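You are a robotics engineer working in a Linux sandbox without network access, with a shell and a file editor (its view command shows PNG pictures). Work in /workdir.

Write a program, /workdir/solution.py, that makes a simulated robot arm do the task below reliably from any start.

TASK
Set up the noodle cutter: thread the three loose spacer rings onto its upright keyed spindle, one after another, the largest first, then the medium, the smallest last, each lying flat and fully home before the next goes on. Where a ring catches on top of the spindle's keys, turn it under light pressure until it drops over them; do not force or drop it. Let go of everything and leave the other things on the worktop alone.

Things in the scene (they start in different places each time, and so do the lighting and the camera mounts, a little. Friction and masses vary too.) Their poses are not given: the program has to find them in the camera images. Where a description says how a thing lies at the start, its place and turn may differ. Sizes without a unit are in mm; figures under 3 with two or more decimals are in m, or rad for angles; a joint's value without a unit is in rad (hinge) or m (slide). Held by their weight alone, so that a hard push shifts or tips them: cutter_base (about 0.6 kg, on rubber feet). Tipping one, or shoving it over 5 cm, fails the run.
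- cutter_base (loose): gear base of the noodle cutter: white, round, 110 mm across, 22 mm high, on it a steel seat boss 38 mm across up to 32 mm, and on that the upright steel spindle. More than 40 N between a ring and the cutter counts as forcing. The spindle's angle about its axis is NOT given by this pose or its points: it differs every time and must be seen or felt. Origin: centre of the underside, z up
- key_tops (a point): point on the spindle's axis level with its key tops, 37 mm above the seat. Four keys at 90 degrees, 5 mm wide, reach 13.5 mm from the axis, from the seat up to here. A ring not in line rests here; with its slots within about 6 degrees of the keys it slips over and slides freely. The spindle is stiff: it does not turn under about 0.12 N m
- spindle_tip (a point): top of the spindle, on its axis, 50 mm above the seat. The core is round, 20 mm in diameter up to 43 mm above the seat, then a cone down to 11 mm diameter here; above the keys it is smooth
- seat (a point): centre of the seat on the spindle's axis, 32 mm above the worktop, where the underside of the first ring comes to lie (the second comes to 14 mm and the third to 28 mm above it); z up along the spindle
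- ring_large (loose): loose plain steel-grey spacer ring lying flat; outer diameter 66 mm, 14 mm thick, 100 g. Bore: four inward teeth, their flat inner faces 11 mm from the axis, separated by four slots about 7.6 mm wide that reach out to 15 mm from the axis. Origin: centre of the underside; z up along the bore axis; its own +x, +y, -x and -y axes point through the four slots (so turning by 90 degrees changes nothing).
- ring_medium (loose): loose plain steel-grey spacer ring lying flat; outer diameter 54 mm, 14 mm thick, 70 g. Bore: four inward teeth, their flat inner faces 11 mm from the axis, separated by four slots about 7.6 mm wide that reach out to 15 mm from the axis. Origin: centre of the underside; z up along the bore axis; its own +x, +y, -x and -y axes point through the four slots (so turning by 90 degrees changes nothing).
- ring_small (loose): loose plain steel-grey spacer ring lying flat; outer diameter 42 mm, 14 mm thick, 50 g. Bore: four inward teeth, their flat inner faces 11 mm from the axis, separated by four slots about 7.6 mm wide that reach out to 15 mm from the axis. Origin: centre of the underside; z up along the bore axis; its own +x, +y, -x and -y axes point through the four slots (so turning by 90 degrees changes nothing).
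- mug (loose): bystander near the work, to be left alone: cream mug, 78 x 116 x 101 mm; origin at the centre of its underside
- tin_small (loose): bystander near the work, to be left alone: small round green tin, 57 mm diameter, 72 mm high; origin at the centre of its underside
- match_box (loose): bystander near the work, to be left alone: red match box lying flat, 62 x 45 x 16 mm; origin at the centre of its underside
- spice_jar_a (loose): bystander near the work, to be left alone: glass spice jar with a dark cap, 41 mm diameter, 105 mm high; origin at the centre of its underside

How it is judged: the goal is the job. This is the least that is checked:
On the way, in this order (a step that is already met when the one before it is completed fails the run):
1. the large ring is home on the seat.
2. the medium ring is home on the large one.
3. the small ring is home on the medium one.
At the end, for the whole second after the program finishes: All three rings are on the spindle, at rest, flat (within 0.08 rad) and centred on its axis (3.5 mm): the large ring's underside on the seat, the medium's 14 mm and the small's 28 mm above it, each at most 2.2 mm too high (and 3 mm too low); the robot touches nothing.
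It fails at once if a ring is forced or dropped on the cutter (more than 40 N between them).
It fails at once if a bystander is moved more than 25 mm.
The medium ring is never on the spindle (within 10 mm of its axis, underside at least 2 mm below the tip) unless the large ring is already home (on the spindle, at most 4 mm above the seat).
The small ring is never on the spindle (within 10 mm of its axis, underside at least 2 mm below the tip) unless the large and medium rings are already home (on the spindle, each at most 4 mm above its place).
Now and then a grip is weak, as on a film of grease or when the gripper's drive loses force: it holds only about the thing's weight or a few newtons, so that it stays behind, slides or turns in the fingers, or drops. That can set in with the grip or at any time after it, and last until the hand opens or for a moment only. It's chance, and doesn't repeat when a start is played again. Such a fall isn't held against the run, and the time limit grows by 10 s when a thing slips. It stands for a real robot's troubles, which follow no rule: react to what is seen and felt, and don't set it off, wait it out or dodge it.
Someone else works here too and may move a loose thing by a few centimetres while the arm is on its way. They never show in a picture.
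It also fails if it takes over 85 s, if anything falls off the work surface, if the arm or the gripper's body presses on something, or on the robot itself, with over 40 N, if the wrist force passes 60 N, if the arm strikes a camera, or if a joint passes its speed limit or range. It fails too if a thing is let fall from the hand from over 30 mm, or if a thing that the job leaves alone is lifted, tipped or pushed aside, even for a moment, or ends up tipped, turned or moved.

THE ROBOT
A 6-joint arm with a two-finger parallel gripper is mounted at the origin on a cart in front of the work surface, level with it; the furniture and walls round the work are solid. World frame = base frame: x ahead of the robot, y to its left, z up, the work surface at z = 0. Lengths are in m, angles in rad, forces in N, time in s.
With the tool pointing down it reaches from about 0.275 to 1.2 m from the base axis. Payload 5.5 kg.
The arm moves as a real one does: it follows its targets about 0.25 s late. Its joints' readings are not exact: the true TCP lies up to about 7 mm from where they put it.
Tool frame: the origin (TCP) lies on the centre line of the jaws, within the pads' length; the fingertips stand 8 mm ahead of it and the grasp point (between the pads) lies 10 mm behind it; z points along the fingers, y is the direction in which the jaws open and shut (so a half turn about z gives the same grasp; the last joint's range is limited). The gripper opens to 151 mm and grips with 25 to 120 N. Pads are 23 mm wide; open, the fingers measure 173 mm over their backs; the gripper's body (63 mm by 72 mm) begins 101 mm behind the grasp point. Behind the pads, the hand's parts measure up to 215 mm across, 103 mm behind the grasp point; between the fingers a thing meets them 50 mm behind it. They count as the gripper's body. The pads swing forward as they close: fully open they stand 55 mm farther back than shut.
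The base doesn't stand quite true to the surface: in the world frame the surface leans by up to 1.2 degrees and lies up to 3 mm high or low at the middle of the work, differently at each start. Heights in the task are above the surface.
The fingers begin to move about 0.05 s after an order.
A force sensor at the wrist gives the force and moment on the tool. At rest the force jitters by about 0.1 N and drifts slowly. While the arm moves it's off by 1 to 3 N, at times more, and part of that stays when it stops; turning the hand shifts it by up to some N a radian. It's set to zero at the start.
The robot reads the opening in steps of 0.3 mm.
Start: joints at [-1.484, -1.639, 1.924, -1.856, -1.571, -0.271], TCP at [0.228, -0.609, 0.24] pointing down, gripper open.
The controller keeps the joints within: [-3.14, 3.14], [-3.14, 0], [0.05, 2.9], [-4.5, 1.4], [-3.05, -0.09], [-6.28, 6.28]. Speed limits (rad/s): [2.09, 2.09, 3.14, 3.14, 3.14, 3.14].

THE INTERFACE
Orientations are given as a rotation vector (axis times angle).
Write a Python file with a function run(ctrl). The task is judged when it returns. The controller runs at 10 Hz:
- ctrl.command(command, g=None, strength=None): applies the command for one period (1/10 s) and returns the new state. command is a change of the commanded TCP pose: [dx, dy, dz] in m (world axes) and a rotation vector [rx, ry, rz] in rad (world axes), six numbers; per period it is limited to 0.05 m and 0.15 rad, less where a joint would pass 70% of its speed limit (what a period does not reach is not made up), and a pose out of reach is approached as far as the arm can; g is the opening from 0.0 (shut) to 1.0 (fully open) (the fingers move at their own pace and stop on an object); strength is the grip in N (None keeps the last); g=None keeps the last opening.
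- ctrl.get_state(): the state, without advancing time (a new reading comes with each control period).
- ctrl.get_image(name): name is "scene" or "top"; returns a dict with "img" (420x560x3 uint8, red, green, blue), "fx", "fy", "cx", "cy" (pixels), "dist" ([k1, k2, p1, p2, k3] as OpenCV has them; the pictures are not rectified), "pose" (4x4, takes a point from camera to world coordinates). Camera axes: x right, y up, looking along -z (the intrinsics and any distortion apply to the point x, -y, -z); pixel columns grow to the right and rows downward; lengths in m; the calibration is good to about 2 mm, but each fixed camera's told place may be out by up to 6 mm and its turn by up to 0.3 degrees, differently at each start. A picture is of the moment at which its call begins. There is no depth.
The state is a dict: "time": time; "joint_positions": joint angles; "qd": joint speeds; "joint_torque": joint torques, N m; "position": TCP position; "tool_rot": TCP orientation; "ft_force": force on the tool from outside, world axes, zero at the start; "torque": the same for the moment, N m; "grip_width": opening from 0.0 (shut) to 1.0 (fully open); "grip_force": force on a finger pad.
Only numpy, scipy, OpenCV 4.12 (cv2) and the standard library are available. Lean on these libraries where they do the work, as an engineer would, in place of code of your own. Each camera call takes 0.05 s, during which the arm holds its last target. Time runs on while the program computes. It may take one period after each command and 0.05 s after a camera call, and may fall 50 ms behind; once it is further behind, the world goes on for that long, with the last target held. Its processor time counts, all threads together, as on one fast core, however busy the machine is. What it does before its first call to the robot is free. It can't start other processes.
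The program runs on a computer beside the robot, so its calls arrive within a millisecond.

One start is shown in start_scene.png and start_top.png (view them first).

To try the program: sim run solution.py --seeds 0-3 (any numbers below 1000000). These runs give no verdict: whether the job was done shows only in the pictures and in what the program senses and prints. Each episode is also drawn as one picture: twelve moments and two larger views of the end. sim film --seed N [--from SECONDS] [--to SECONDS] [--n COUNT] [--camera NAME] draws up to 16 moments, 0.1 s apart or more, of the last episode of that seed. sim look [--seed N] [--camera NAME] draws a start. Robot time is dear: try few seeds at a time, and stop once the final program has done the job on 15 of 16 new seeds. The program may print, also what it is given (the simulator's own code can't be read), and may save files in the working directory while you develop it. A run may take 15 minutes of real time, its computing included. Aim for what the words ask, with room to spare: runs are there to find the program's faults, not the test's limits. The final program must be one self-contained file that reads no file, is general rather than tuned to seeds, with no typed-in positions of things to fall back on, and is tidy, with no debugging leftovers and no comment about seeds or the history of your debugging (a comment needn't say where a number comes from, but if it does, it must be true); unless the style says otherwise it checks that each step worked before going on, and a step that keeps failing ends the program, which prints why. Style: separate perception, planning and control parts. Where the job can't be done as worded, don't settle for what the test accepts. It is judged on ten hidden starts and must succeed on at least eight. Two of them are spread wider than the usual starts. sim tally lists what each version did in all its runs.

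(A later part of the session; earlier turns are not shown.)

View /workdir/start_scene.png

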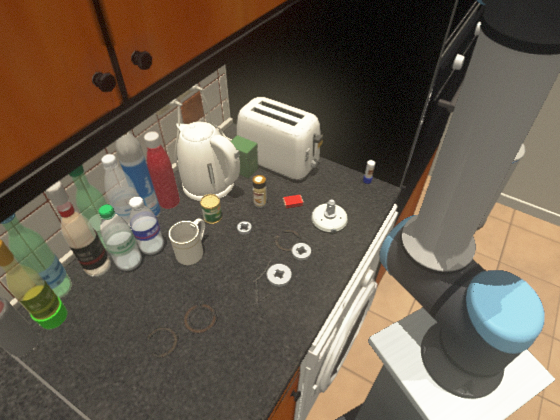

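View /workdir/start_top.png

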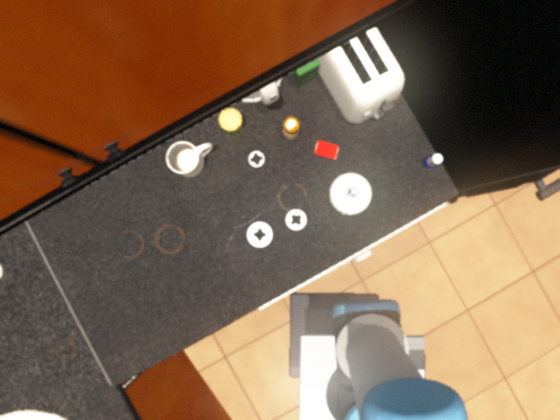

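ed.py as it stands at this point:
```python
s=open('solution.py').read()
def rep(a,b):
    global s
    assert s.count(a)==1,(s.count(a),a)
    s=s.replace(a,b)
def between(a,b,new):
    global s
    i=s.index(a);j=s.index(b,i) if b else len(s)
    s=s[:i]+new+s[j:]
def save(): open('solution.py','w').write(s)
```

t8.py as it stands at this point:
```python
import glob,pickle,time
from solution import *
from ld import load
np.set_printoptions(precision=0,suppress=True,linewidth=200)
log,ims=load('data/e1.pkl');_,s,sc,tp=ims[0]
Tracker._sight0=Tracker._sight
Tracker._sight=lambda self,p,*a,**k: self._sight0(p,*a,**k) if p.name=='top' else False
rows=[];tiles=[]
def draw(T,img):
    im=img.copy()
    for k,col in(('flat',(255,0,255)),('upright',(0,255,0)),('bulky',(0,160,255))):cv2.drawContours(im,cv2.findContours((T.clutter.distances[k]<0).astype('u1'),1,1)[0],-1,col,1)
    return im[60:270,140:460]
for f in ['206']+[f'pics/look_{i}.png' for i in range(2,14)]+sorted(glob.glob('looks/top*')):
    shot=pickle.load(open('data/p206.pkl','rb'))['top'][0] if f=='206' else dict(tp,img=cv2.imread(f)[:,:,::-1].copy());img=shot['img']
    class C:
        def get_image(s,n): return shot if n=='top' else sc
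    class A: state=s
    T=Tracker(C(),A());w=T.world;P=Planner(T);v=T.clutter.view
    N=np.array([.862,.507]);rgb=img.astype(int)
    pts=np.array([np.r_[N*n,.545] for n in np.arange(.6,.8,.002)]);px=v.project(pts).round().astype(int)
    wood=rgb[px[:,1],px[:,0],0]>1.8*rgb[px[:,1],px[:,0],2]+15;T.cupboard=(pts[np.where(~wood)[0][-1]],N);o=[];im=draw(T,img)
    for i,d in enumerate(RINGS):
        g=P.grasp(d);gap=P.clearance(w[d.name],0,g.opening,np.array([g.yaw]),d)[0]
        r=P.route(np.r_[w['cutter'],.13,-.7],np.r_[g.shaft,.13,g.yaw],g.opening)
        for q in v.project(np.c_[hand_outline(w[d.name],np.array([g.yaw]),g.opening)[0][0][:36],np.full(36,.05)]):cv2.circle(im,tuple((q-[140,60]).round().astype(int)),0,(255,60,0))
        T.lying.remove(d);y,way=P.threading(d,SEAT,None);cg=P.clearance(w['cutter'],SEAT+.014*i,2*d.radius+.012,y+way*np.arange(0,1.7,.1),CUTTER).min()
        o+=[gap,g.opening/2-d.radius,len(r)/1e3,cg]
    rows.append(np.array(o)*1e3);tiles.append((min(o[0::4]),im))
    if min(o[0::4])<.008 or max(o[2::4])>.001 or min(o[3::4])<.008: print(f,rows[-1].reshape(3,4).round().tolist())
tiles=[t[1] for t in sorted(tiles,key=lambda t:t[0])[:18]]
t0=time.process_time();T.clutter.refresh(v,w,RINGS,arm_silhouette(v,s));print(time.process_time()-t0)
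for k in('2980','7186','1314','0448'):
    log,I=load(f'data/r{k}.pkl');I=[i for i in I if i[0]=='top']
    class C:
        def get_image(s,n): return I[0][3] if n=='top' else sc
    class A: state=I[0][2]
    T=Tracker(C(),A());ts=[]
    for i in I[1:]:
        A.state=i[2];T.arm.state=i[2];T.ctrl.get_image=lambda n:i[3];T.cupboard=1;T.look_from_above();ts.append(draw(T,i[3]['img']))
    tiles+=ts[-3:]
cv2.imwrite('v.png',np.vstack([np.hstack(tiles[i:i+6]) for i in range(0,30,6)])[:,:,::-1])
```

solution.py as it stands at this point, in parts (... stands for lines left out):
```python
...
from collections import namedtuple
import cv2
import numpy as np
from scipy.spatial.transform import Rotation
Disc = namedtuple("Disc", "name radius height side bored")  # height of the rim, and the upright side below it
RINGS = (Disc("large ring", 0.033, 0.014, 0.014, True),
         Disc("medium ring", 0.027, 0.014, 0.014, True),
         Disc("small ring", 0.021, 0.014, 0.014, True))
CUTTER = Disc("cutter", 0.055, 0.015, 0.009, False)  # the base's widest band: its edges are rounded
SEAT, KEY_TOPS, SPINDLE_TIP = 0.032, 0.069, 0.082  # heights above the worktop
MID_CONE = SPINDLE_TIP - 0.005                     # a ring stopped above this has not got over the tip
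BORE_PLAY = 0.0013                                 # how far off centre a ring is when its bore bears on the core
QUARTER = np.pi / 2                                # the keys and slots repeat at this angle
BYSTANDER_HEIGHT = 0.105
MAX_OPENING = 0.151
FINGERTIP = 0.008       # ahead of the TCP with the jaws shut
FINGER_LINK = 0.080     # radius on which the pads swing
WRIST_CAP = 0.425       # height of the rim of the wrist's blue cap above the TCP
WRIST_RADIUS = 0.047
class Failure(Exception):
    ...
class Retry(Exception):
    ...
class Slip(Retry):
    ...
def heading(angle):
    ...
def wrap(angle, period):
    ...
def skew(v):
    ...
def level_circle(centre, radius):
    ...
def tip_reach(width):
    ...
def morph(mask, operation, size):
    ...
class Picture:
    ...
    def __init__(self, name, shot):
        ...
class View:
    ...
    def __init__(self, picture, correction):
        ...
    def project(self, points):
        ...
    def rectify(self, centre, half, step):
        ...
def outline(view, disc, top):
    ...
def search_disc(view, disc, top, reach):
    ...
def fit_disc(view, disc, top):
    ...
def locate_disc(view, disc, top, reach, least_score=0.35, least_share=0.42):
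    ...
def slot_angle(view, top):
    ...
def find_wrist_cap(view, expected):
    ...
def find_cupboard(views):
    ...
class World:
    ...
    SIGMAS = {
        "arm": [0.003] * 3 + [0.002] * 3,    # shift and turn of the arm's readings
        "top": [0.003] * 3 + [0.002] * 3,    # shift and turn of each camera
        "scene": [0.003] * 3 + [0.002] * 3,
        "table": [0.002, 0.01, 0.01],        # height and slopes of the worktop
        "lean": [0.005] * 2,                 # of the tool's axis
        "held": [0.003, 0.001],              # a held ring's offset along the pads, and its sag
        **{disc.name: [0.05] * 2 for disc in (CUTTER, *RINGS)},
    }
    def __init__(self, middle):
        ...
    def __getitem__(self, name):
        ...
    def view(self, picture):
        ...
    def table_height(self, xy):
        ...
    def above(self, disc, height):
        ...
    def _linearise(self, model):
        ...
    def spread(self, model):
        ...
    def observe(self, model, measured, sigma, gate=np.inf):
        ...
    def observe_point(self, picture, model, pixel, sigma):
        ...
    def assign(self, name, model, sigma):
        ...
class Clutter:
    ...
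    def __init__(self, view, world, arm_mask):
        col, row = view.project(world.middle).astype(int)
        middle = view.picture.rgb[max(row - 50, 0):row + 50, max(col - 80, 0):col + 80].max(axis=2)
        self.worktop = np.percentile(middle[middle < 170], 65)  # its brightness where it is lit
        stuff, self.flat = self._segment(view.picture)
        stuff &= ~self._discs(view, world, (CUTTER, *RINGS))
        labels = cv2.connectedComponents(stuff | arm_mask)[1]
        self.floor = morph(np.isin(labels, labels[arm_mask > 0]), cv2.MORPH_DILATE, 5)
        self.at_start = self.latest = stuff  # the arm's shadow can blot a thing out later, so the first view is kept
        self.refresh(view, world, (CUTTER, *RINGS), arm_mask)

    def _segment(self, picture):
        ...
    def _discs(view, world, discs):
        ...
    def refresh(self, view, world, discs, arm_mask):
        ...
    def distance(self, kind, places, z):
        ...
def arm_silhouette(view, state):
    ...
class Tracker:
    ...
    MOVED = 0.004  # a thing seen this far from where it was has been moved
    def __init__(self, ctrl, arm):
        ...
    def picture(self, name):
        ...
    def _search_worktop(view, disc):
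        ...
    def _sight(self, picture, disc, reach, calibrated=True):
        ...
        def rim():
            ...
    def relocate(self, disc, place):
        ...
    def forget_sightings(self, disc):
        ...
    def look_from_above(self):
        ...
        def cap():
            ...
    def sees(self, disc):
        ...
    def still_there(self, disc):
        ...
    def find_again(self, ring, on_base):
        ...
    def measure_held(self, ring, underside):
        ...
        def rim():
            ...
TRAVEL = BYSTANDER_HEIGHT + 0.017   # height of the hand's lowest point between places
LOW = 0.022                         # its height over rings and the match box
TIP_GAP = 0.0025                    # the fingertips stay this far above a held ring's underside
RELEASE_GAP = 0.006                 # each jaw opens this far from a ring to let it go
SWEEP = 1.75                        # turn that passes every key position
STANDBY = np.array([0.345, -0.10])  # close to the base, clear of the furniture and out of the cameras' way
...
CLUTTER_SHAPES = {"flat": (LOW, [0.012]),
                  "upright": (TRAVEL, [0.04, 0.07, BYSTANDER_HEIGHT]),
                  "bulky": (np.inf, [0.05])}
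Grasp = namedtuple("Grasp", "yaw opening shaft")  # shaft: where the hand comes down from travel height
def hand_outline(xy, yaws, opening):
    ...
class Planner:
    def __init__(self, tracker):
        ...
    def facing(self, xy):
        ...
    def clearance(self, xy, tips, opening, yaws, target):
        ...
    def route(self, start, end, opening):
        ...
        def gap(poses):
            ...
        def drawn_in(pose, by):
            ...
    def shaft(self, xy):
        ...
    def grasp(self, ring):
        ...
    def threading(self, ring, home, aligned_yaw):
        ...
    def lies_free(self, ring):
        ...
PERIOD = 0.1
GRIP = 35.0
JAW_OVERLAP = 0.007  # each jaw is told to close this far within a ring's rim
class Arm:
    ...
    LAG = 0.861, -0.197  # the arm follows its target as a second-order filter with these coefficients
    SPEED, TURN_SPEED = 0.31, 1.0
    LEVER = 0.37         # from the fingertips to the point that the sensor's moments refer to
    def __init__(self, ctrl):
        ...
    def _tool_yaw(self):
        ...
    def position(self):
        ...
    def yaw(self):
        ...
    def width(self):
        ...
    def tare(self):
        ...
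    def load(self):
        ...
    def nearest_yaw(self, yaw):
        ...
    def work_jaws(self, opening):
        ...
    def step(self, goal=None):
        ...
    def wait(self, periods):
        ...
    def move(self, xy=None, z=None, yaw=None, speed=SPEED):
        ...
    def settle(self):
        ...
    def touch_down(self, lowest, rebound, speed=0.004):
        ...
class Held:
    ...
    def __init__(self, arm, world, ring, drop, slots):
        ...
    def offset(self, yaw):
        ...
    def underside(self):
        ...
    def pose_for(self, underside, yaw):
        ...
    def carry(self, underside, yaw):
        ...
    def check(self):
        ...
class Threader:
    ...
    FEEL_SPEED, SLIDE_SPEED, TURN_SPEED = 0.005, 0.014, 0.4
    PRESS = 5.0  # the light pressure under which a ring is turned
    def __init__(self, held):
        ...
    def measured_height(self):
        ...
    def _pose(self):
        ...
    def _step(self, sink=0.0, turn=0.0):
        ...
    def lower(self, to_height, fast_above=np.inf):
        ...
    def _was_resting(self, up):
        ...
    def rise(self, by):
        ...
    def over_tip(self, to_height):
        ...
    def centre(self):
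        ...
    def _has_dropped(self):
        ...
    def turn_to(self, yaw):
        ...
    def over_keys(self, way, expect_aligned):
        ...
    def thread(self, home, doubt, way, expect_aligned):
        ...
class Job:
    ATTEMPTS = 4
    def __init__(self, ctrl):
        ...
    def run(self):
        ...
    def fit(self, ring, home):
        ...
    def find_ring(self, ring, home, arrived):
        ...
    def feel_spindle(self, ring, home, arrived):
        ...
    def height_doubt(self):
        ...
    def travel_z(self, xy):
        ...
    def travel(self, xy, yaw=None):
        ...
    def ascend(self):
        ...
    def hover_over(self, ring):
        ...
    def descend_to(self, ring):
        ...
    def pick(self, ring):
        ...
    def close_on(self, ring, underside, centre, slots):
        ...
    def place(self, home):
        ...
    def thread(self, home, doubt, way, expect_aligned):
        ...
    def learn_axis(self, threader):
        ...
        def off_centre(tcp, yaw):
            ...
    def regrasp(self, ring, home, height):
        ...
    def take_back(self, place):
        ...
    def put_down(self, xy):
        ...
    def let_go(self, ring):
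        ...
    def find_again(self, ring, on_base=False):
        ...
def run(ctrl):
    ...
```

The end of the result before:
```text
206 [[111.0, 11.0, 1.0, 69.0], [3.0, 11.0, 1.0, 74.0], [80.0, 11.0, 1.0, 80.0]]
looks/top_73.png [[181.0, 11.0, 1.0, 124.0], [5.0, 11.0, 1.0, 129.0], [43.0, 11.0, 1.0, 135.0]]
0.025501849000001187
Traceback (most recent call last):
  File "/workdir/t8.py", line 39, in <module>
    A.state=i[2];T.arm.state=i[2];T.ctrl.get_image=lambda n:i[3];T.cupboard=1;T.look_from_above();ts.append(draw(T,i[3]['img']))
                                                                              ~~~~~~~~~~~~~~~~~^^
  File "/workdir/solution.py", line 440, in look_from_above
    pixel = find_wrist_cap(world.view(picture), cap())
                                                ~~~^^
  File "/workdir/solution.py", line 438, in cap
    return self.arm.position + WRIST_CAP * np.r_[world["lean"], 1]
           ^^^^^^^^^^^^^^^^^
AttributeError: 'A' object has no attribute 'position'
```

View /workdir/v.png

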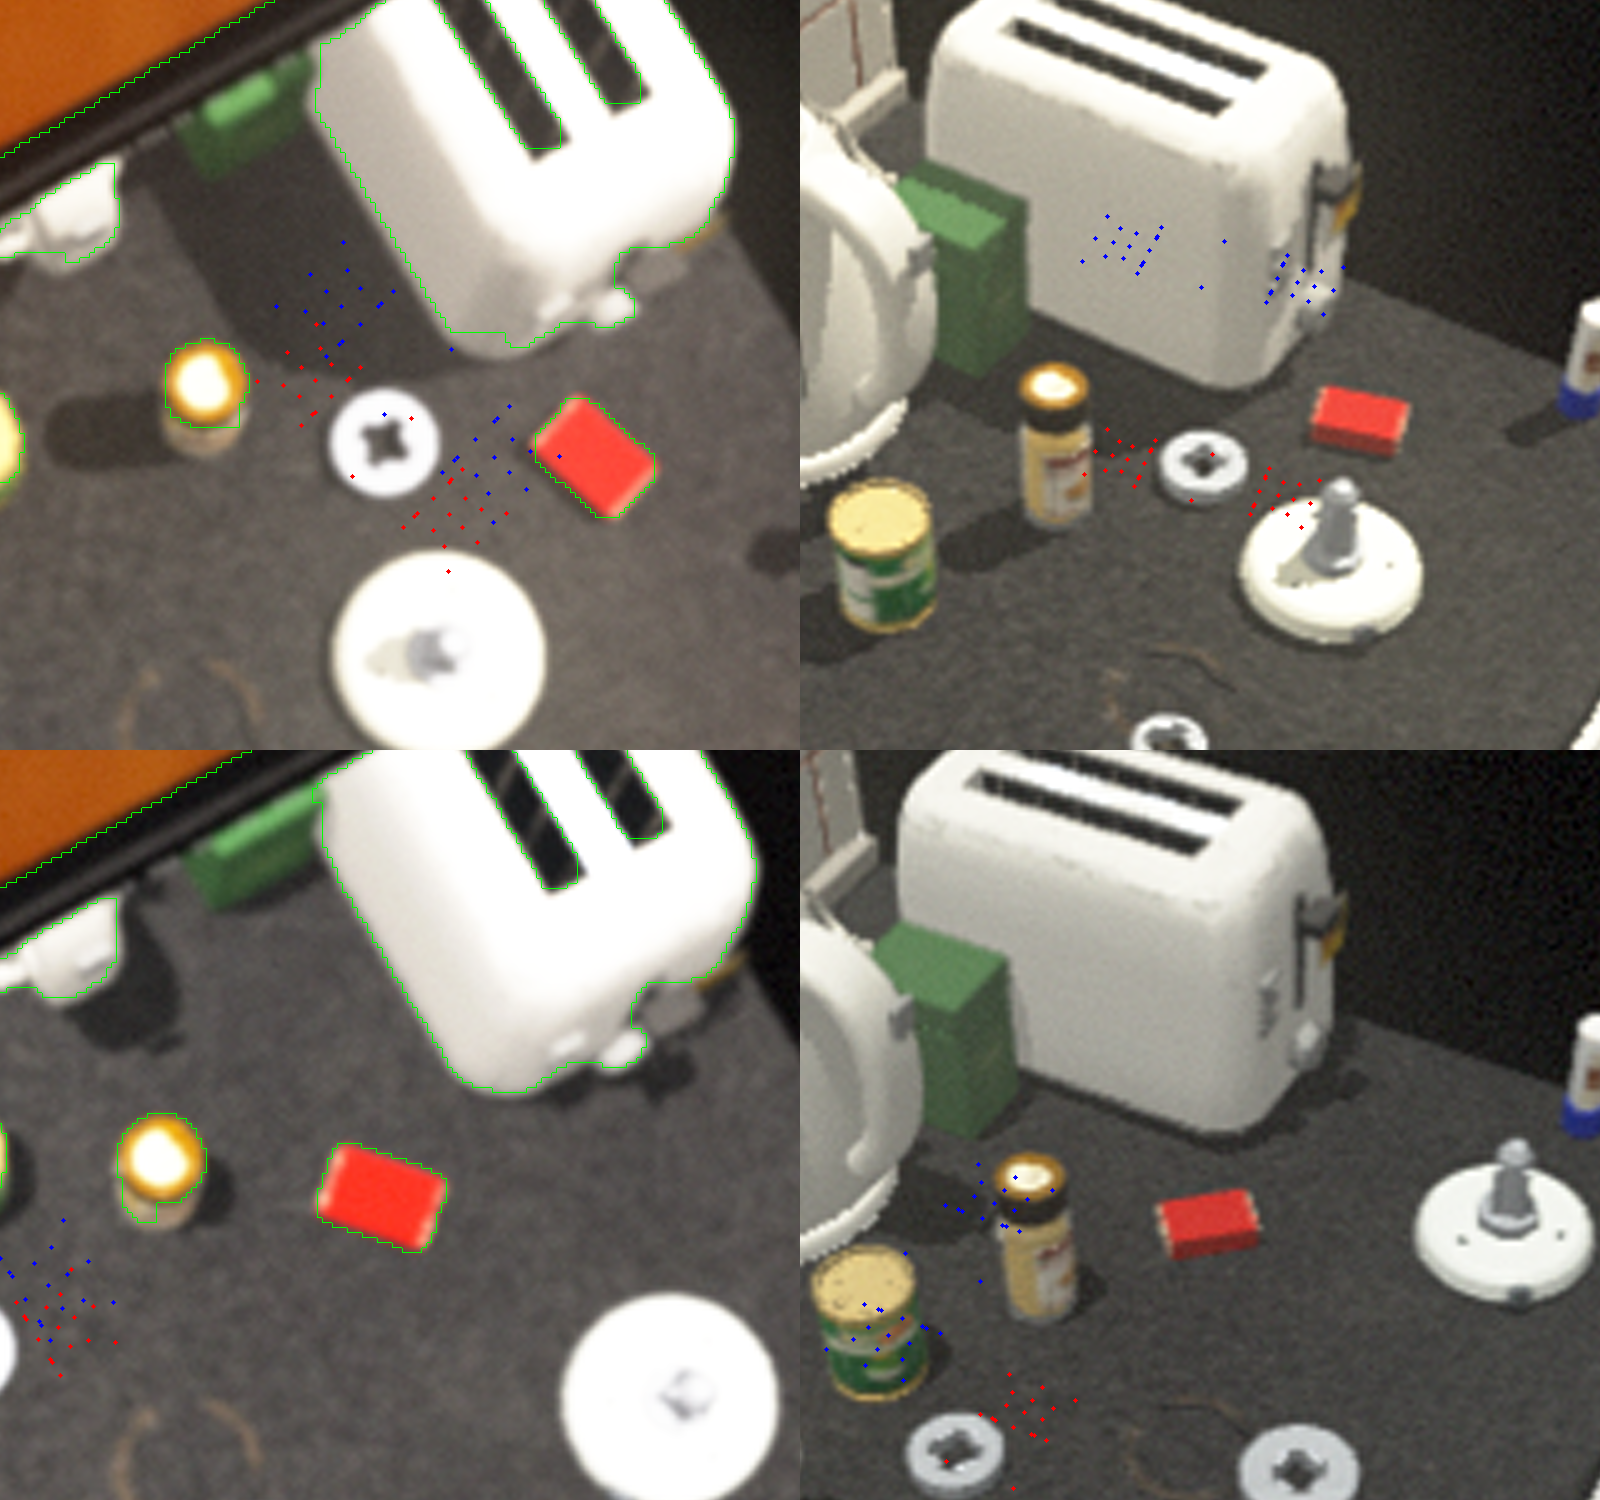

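```bash
cd /workdir; sed -i 's/T.arm.state=i\[2\];/T.arm.state=i[2];T.arm.position=i[2]["position"];/' t8.py; cat solution.py harness.py > dev.py; sim run dev.py --seeds 206 | tee o.txt; k=$(grep -o 'log [0-9]*' o.txt | cut -c5-); sed -i "s/'2980','7186'/'$k','7186'/; s/ts\[-3:\]/(ts[1:4] if k=='$k' else ts[-3:])/" t8.py; python3 t8.py
```

View /workdir/v.png

```text
seed 206: ran (61.38 s, 0.13 s of it while the program computed)
  peaks (forces smoothed over 0.04 s; joint_speed as a share of its limit): {'wrist_N': 16.77, 'joint_speed': 0.43}; upsets: ['ring_large was moved 22 mm at 4.2 s']
  printed:
    log 8644
      4.9-  4.9 relocate large ring [398.7 462.2  12.4] tcp[407.1 440.6 132.2]
      6.8-  9.6 touch_down -4.7
      9.6- 10.0 close_on large ring w65.1 F36 e[-0.6  0. ] at[400.8 464.    4.8] yaw-0.17 shaft[0. 0.]
     12.7- 12.7 measure_held innov[-2.4 -0.5  0. ] held[0.1 0.1]
     13.7- 18.0 lower 69.4 shift[0. 0.] yaw-0.37
     18.3- 18.5 lower 69.3 shift[-0.7  0. ] yaw-0.49
     19.2- 20.0 lower None shift[-0.6  1.3] yaw-0.77
     18.0- 20.0 turn_to True yaw-0.77
     20.0- 22.8 lower 32.5 shift[-0.1  1.5] yaw-0.77
     13.6- 22.8 thread e[2.6 0.1] lean[0.6 0.3]
     23.7- 25.6 touch_down 53.1
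     23.1- 25.6 feel_spindle large ring -0.1
     28.7- 29.9 touch_down 3.6
     29.9- 30.3 close_on medium ring w51.1 F37 e[-0.5  0. ] at[652.5  85.8  11.7] yaw-0.79 shaft[0. 0.]
     32.0- 32.0 measure_held innov[ 1.8 -0.9  0. ] held[-0.1 -0.1]
     33.0- 36.6 lower 68.9 shift[-0.6 -0.5] yaw-0.37
     39.2- 40.0 lower None shift[0.9 1.7] yaw-1.41
     36.6- 40.0 turn_to True yaw-1.41
     40.0- 41.8 lower 46.1 shift[0.9 1.7] yaw-1.41
     32.9- 41.8 thread e[ 3.1 -0. ] lean[ 1.5 -0.2]
     42.7- 44.4 touch_down 69.1
     42.1- 44.4 feel_spindle medium ring -0.1
     47.9- 49.0 touch_down 3.0
     49.0- 49.4 close_on small ring w39.4 F35 e[-0.3  0. ] at[467.7 208.3   9.9] yaw-0.52 shaft[0. 0.]
     51.3- 51.3 measure_held innov[0.3 0.1 0. ] held[-0.3 -0. ]
     52.2- 56.1 lower None shift[0. 0.] yaw-0.66
     56.1- 57.1 lower 60.2 shift[0. 0.] yaw-0.66
     52.1- 57.1 thread e[-0.5 -0. ] lean[ 1.4 -0.1]
     58.0- 59.6 touch_down 84.4
     57.4- 59.6 feel_spindle small ring 0.2
    All three rings are home.
seed 206 drawn, picture: /workdir/pics/film_36_206.png
1 run
206 [[111.0, 11.0, 1.0, 69.0], [3.0, 11.0, 1.0, 74.0], [80.0, 11.0, 1.0, 80.0]]
looks/top_73.png [[181.0, 11.0, 1.0, 124.0], [5.0, 11.0, 1.0, 129.0], [43.0, 11.0, 1.0, 135.0]]
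0.03264940900000113
```

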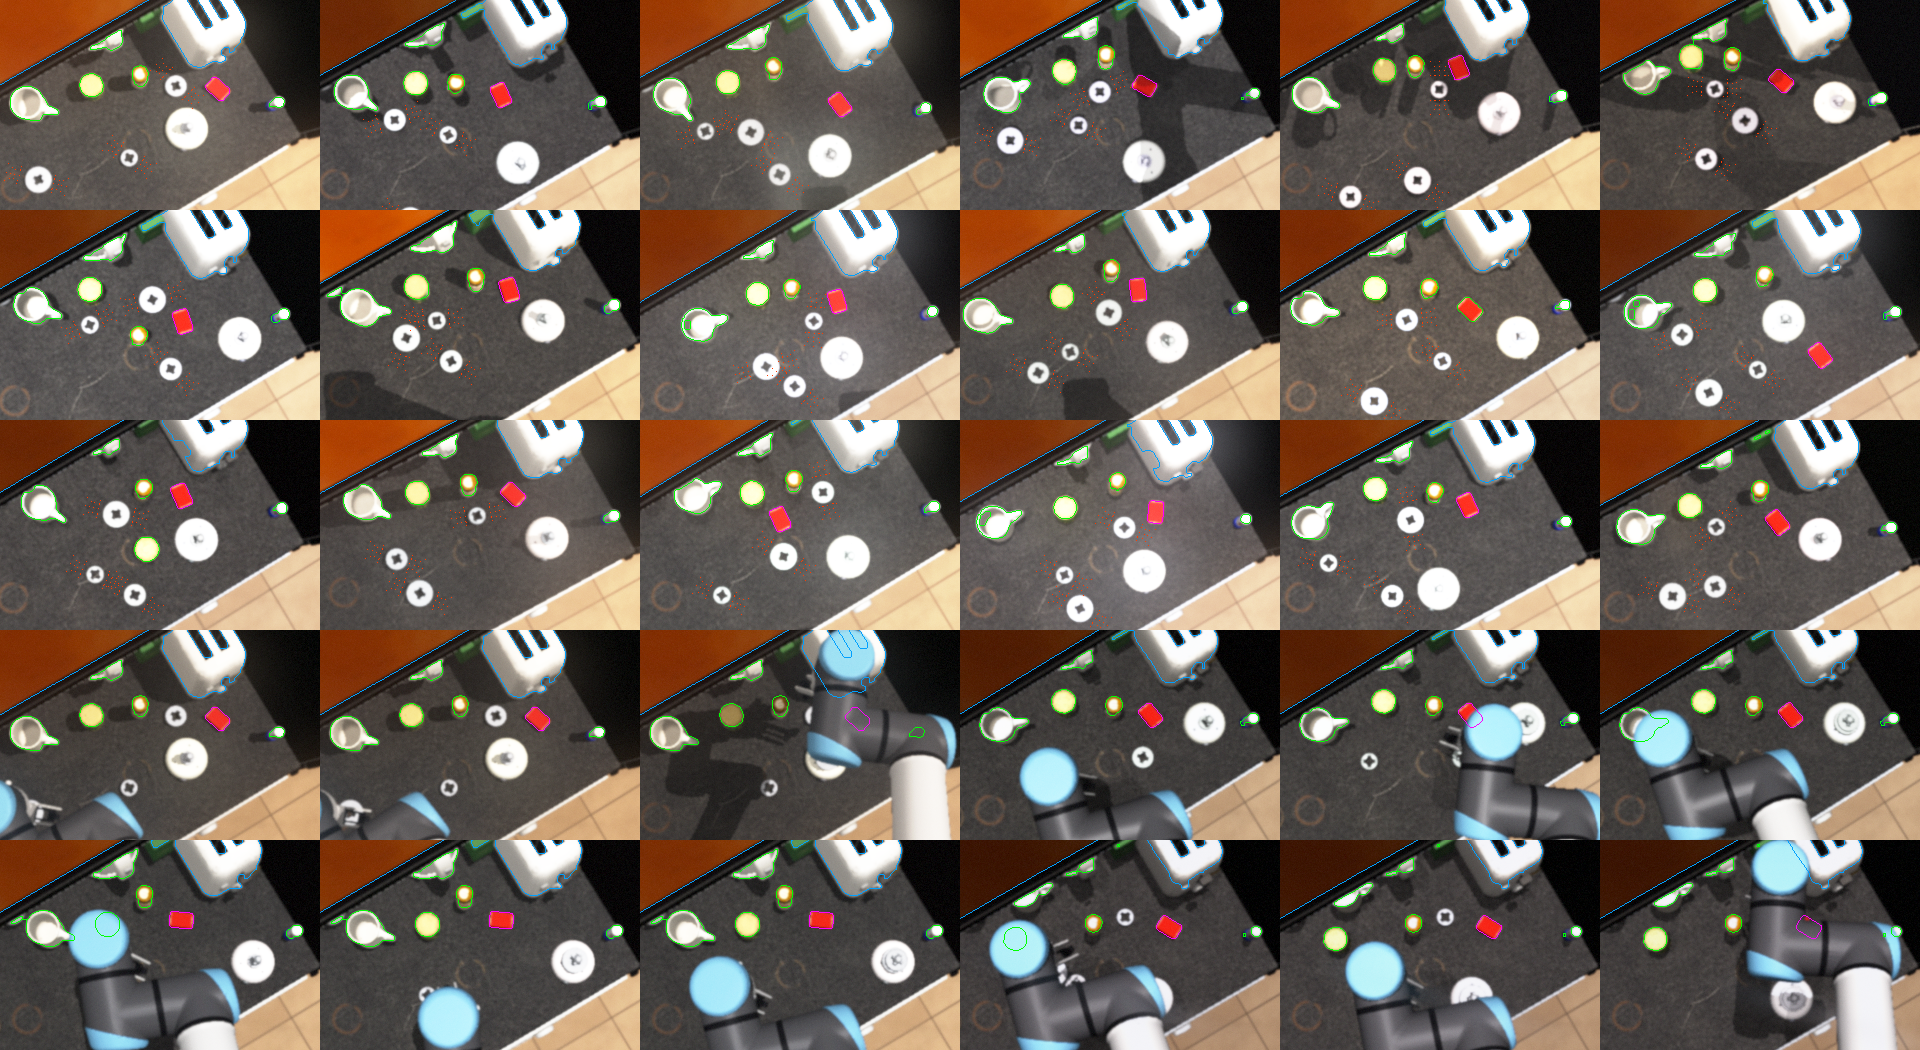

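```bash
cd /workdir; python3 - <<'E'
from ed import *
rep("        self.at_start = self.latest = stuff  # the arm's shadow can blot a thing out later, so the first view is kept\n","        self.at_start = self.latest = stuff  # kept, as the arm's shadow and the camera's exposure dim things later\n")
save()
E
awk 'length>120' solution.py; sim run solution.py --seeds 300-307
```

```text
seed 300: ran (60.68 s, 0.23 s of it while the program computed)
  peaks (forces smoothed over 0.04 s; joint_speed as a share of its limit): {'wrist_N': 26.48, 'joint_speed': 0.42}; upsets: ['ring_large was moved 15 mm at 3.7 s']
  printed:
    All three rings are home.
seed 301: ran (64.73 s, 0.17 s of it while the program computed)
  peaks (forces smoothed over 0.04 s; joint_speed as a share of its limit): {'wrist_N': 19.46, 'joint_speed': 0.44}; upsets: ['ring_large was moved 23 mm at 3.4 s']
  printed:
    All three rings are home.
seed 302: ran (61.37 s, 0.22 s of it while the program computed)
  peaks (forces smoothed over 0.04 s; joint_speed as a share of its limit): {'wrist_N': 18.97, 'joint_speed': 0.42}; upsets: ['ring_large was moved 35 mm at 3.5 s']
  printed:
    All three rings are home.
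seed 303: ran (60.22 s, 0.27 s of it while the program computed)
  peaks (forces smoothed over 0.04 s; joint_speed as a share of its limit): {'wrist_N': 30.54, 'joint_speed': 0.42}
  printed:
    All three rings are home.
seed 304: ran (62.74 s, 0.09 s of it while the program computed)
  peaks (forces smoothed over 0.04 s; joint_speed as a share of its limit): {'wrist_N': 19.84, 'joint_speed': 0.43}
  printed:
    All three rings are home.
seed 305: ran (63.88 s, 0.12 s of it while the program computed)
  peaks (forces smoothed over 0.04 s; joint_speed as a share of its limit): {'wrist_N': 16.55, 'joint_speed': 0.43}; upsets: ['ring_large was moved 32 mm at 3.8 s']
  printed:
    All three rings are home.
seed 306: ran (69.94 s, 0.19 s of it while the program computed)
  peaks (forces smoothed over 0.04 s; joint_speed as a share of its limit): {'wrist_N': 18.69, 'joint_speed': 0.43}; upsets: ['ring_large was moved 31 mm at 3.1 s']
  printed:
    small ring: it slid in the fingers on the spindle
    All three rings are home.
seed 307: ran (57.68 s, 0.12 s of it while the program computed)
  peaks (forces smoothed over 0.04 s; joint_speed as a share of its limit): {'wrist_N': 16.65, 'joint_speed': 0.44}
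  printed:
    All three rings are home.
seed 300 drawn, picture: /workdir/pics/film_44_300.png
seed 301 drawn, picture: /workdir/pics/film_44_301.png
seed 302 drawn, picture: /workdir/pics/film_44_302.png
seed 303 drawn, picture: /workdir/pics/film_44_303.png
seed 304 drawn, picture: /workdir/pics/film_44_304.png
seed 305 drawn, picture: /workdir/pics/film_44_305.png
seed 306 drawn, picture: /workdir/pics/film_44_306.png
seed 307 drawn, picture: /workdir/pics/film_44_307.png
8 run
```

```bash
cd /workdir; sim run solution.py --seeds 308-315; sim tally | tail -5; python3 - <<'E'
import cv2,glob,numpy as np
T=[]
for s in range(300,316):
    im=cv2.imread(sorted(glob.glob(f'pics/film_*_{s}.png'))[-1])[675+110:675+310,600+200:600+440]
    T.append(cv2.putText(cv2.resize(im,None,fx=2,fy=2,interpolation=cv2.INTER_CUBIC),str(s),(5,25),0,.8,(0,255,255),2))
cv2.imwrite('v.png',np.vstack([np.hstack(T[i:i+4]) for i in range(0,16,4)]))
E
```

View /workdir/v.png

```text
seed 308: ran (59.05 s, 0.1 s of it while the program computed)
  peaks (forces smoothed over 0.04 s; joint_speed as a share of its limit): {'wrist_N': 20.87, 'joint_speed': 0.47}; upsets: ['ring_large was moved 21 mm at 3.0 s']
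  printed:
    All three rings are home.
seed 309: ran (61.06 s, 0.11 s of it while the program computed)
  peaks (forces smoothed over 0.04 s; joint_speed as a share of its limit): {'wrist_N': 24.87, 'joint_speed': 0.42}
  printed:
    All three rings are home.
seed 310: ran (63.86 s, 0.11 s of it while the program computed)
  peaks (forces smoothed over 0.04 s; joint_speed as a share of its limit): {'wrist_N': 21.58, 'joint_speed': 0.41}
  printed:
    small ring: it slid in the fingers on the spindle
    All three rings are home.
seed 311: ran (58.03 s, 0.18 s of it while the program computed)
  peaks (forces smoothed over 0.04 s; joint_speed as a share of its limit): {'wrist_N': 16.09, 'joint_speed': 0.41}
  printed:
    All three rings are home.
seed 312: ran (71.81 s, 0.11 s of it while the program computed)
  peaks (forces smoothed over 0.04 s; joint_speed as a share of its limit): {'wrist_N': 28.45, 'joint_speed': 0.38}; upsets: ['ring_large was moved 31 mm at 3.1 s']
  printed:
    small ring: it slipped out of the fingers
    All three rings are home.
seed 313: ran (68.43 s, 0.18 s of it while the program computed)
  peaks (forces smoothed over 0.04 s; joint_speed as a share of its limit): {'wrist_N': 17.62, 'joint_speed': 0.38}; upsets: ['ring_large was moved 16 mm at 3.4 s']
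  printed:
    All three rings are home.
seed 314: ran (60.18 s, 0.12 s of it while the program computed)
  peaks (forces smoothed over 0.04 s; joint_speed as a share of its limit): {'wrist_N': 22.44, 'joint_speed': 0.36}; upsets: ['ring_large was moved 18 mm at 3.1 s']
  printed:
    All three rings are home.
seed 315: ran (57.14 s, 0.29 s of it while the program computed)
  peaks (forces smoothed over 0.04 s; joint_speed as a share of its limit): {'wrist_N': 18.7, 'joint_speed': 0.43}
  printed:
    All three rings are home.
seed 308 drawn, picture: /workdir/pics/film_52_308.png
seed 309 drawn, picture: /workdir/pics/film_52_309.png
seed 310 drawn, picture: /workdir/pics/film_52_310.png
seed 311 drawn, picture: /workdir/pics/film_52_311.png
seed 312 drawn, picture: /workdir/pics/film_52_312.png
seed 313 drawn, picture: /workdir/pics/film_52_313.png
seed 314 drawn, picture: /workdir/pics/film_52_314.png
seed 315 drawn, picture: /workdir/pics/film_52_315.png
8 run
version 12, dev.py: 1 runs, on seeds 1; peak wrist force 13 N, highest fall 0 mm, largest shift of a thing to be left alone 0 mm
version 13, solution.py: 8 runs, on seeds 200-207; peak wrist force 43 N, highest fall 0 mm, largest shift of a thing to be left alone 0 mm
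version 14, probe.py: 1 runs, on seeds 206; peak wrist force 0 N, highest fall 0 mm, largest shift of a thing to be left alone 0 mm
version 15, dev.py: 1 runs, on seeds 206; peak wrist force 17 N, highest fall 0 mm, largest shift of a thing to be left alone 0 mm
version 16, solution.py as it stands: 16 runs, on seeds 300-315; peak wrist force 30 N, highest fall 1 mm, largest shift of a thing to be left alone 0 mm
```

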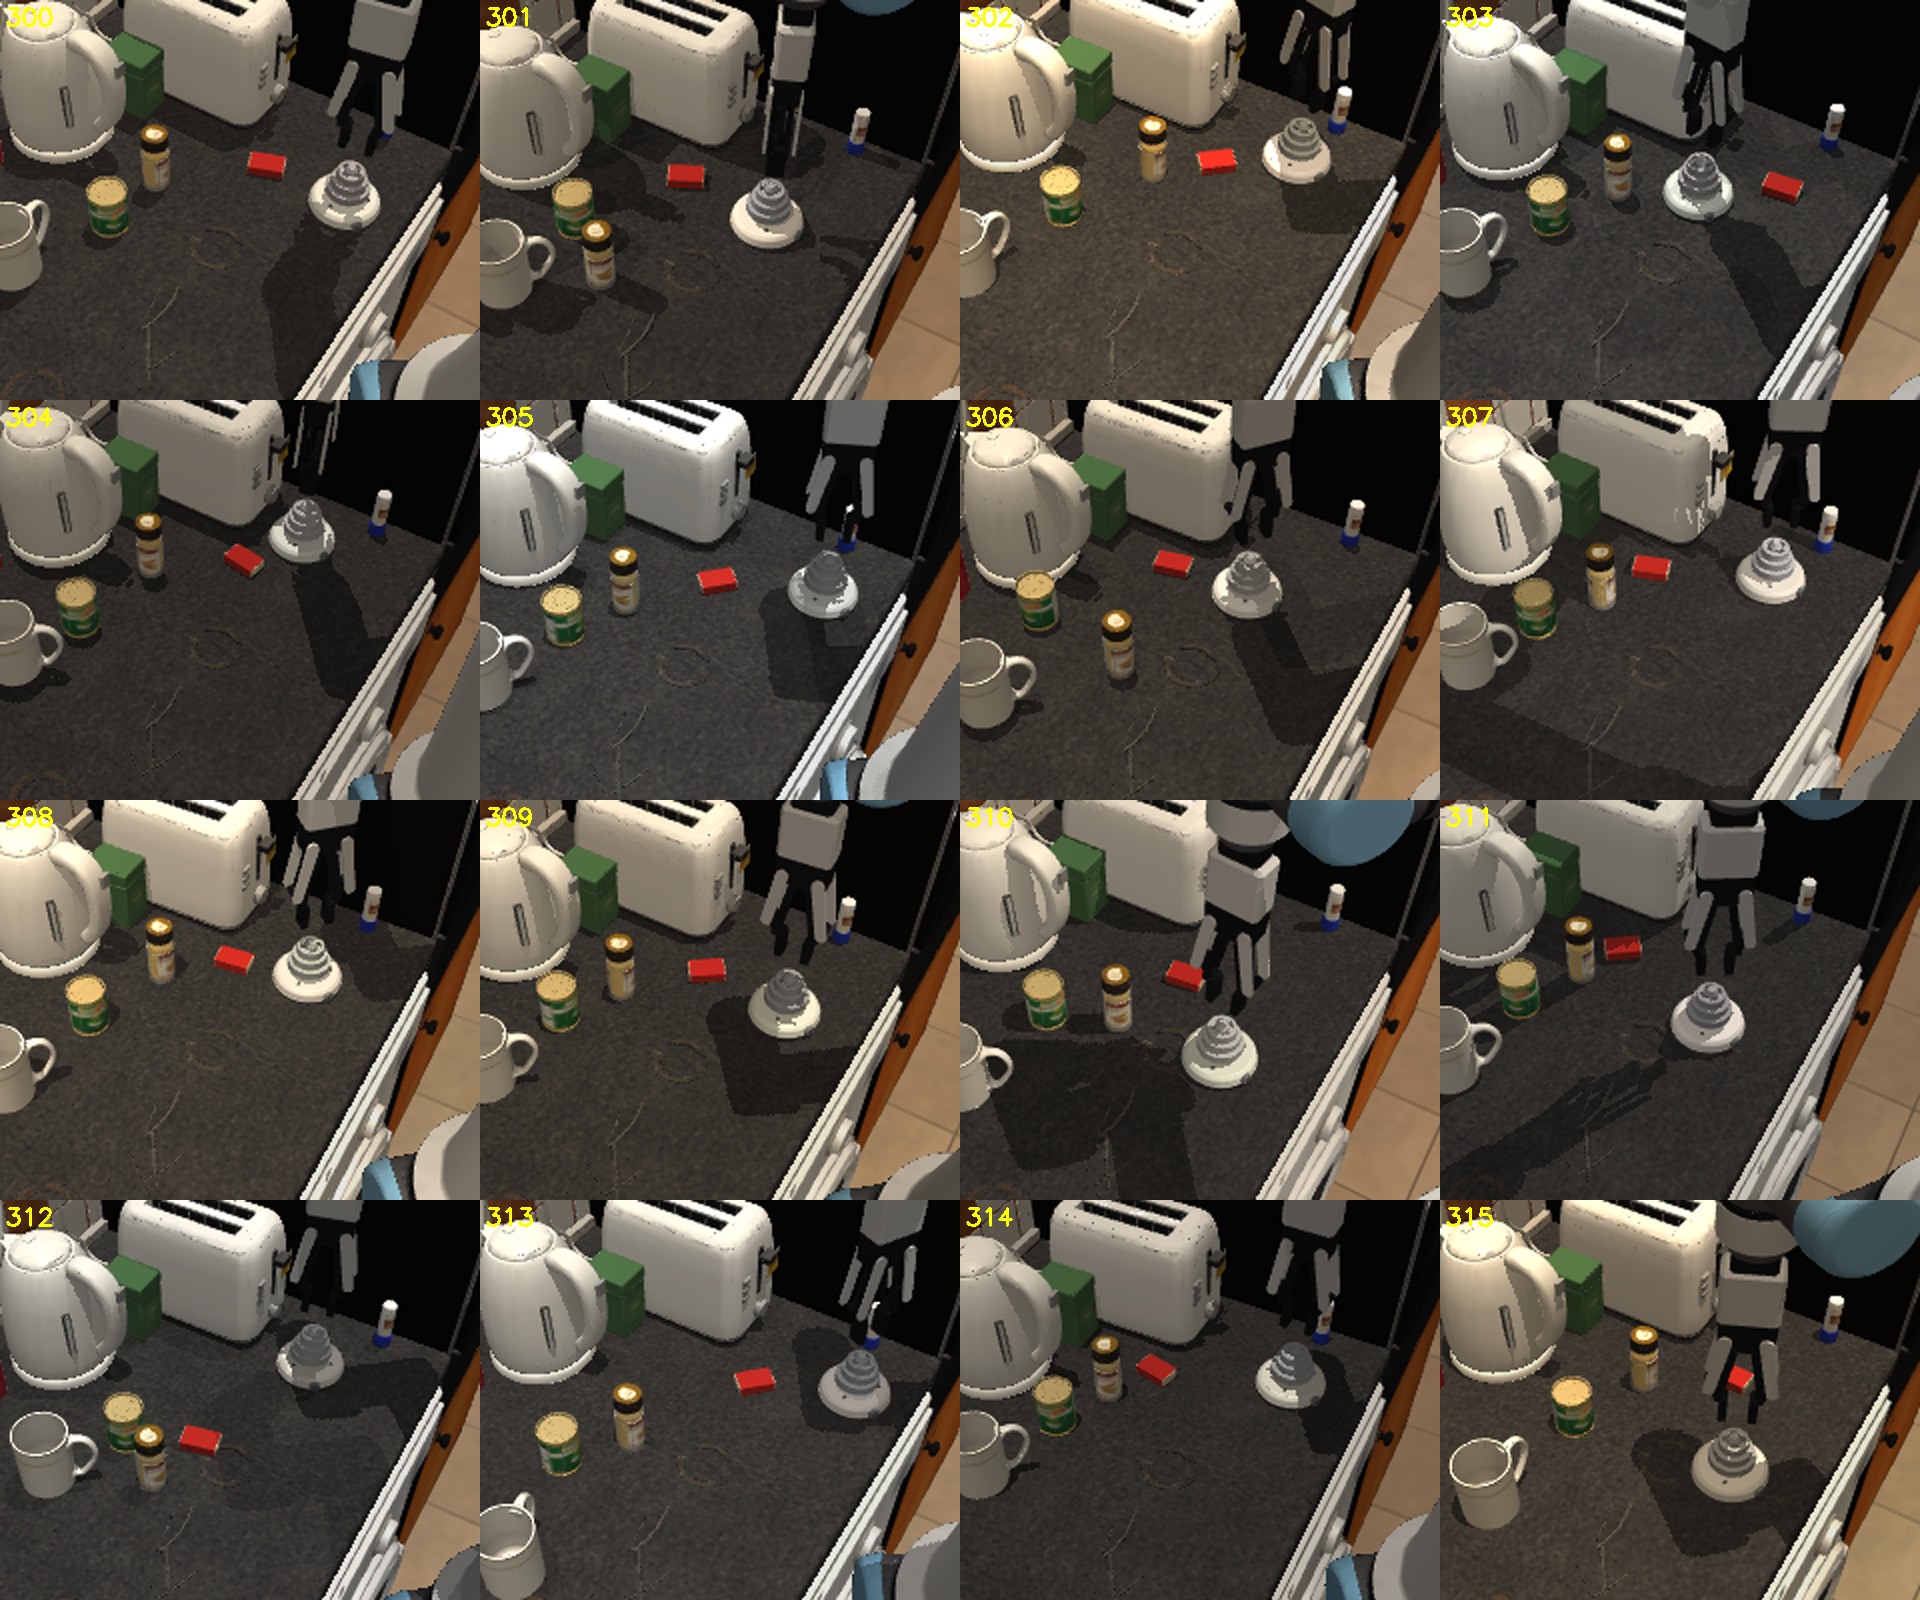

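```bash
cd /workdir; grep -n -i -E "seed|debug|open\(|pickle|TODO" solution.py; grep -n "^import\|^from\|print(" solution.py; python3 - <<'E'
import re
s=open('solution.py').read()
print([n for n in set(re.findall(r'def (\w+)|^([A-Z_]+) =',s,re.M)) if len(re.findall(r'\b'+(n[0] or n[1])+r'\b',s))<2])
E
mkdir -p dev_files; mv data looks t?.py v.py v.png o.png o.txt p[lv].py ld.py ed.py dev.py harness.py faults*.py part?.py probe*.py dev_files/; rm -rf __pycache__; ls; sim tally | tail -1
```

```text
10:from collections import namedtuple
12:import cv2
13:import numpy as np
14:from scipy.spatial.transform import Rotation
912:            print(f"{self.held.ring.name}: it slid in the fingers on the spindle")
955:                print(f"{ring.name}: {reason}")
1149:        print(f"{ring.name}: caught {1000 * (height - home):.0f} mm above its place, taking hold again")
1171:            print(f"{self.held.ring.name}: {reason}")
1204:        print("All three rings are home.")
1206:        print(f"Stopped: {reason}.")
[('__getitem__', '')]
dev_files
pics
solution.py
start_scene.png
start_top.png
version 16, solution.py as it stands: 16 runs, on seeds 300-315; peak wrist force 30 N, highest fall 1 mm, largest shift of a thing to be left alone 0 mm
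```

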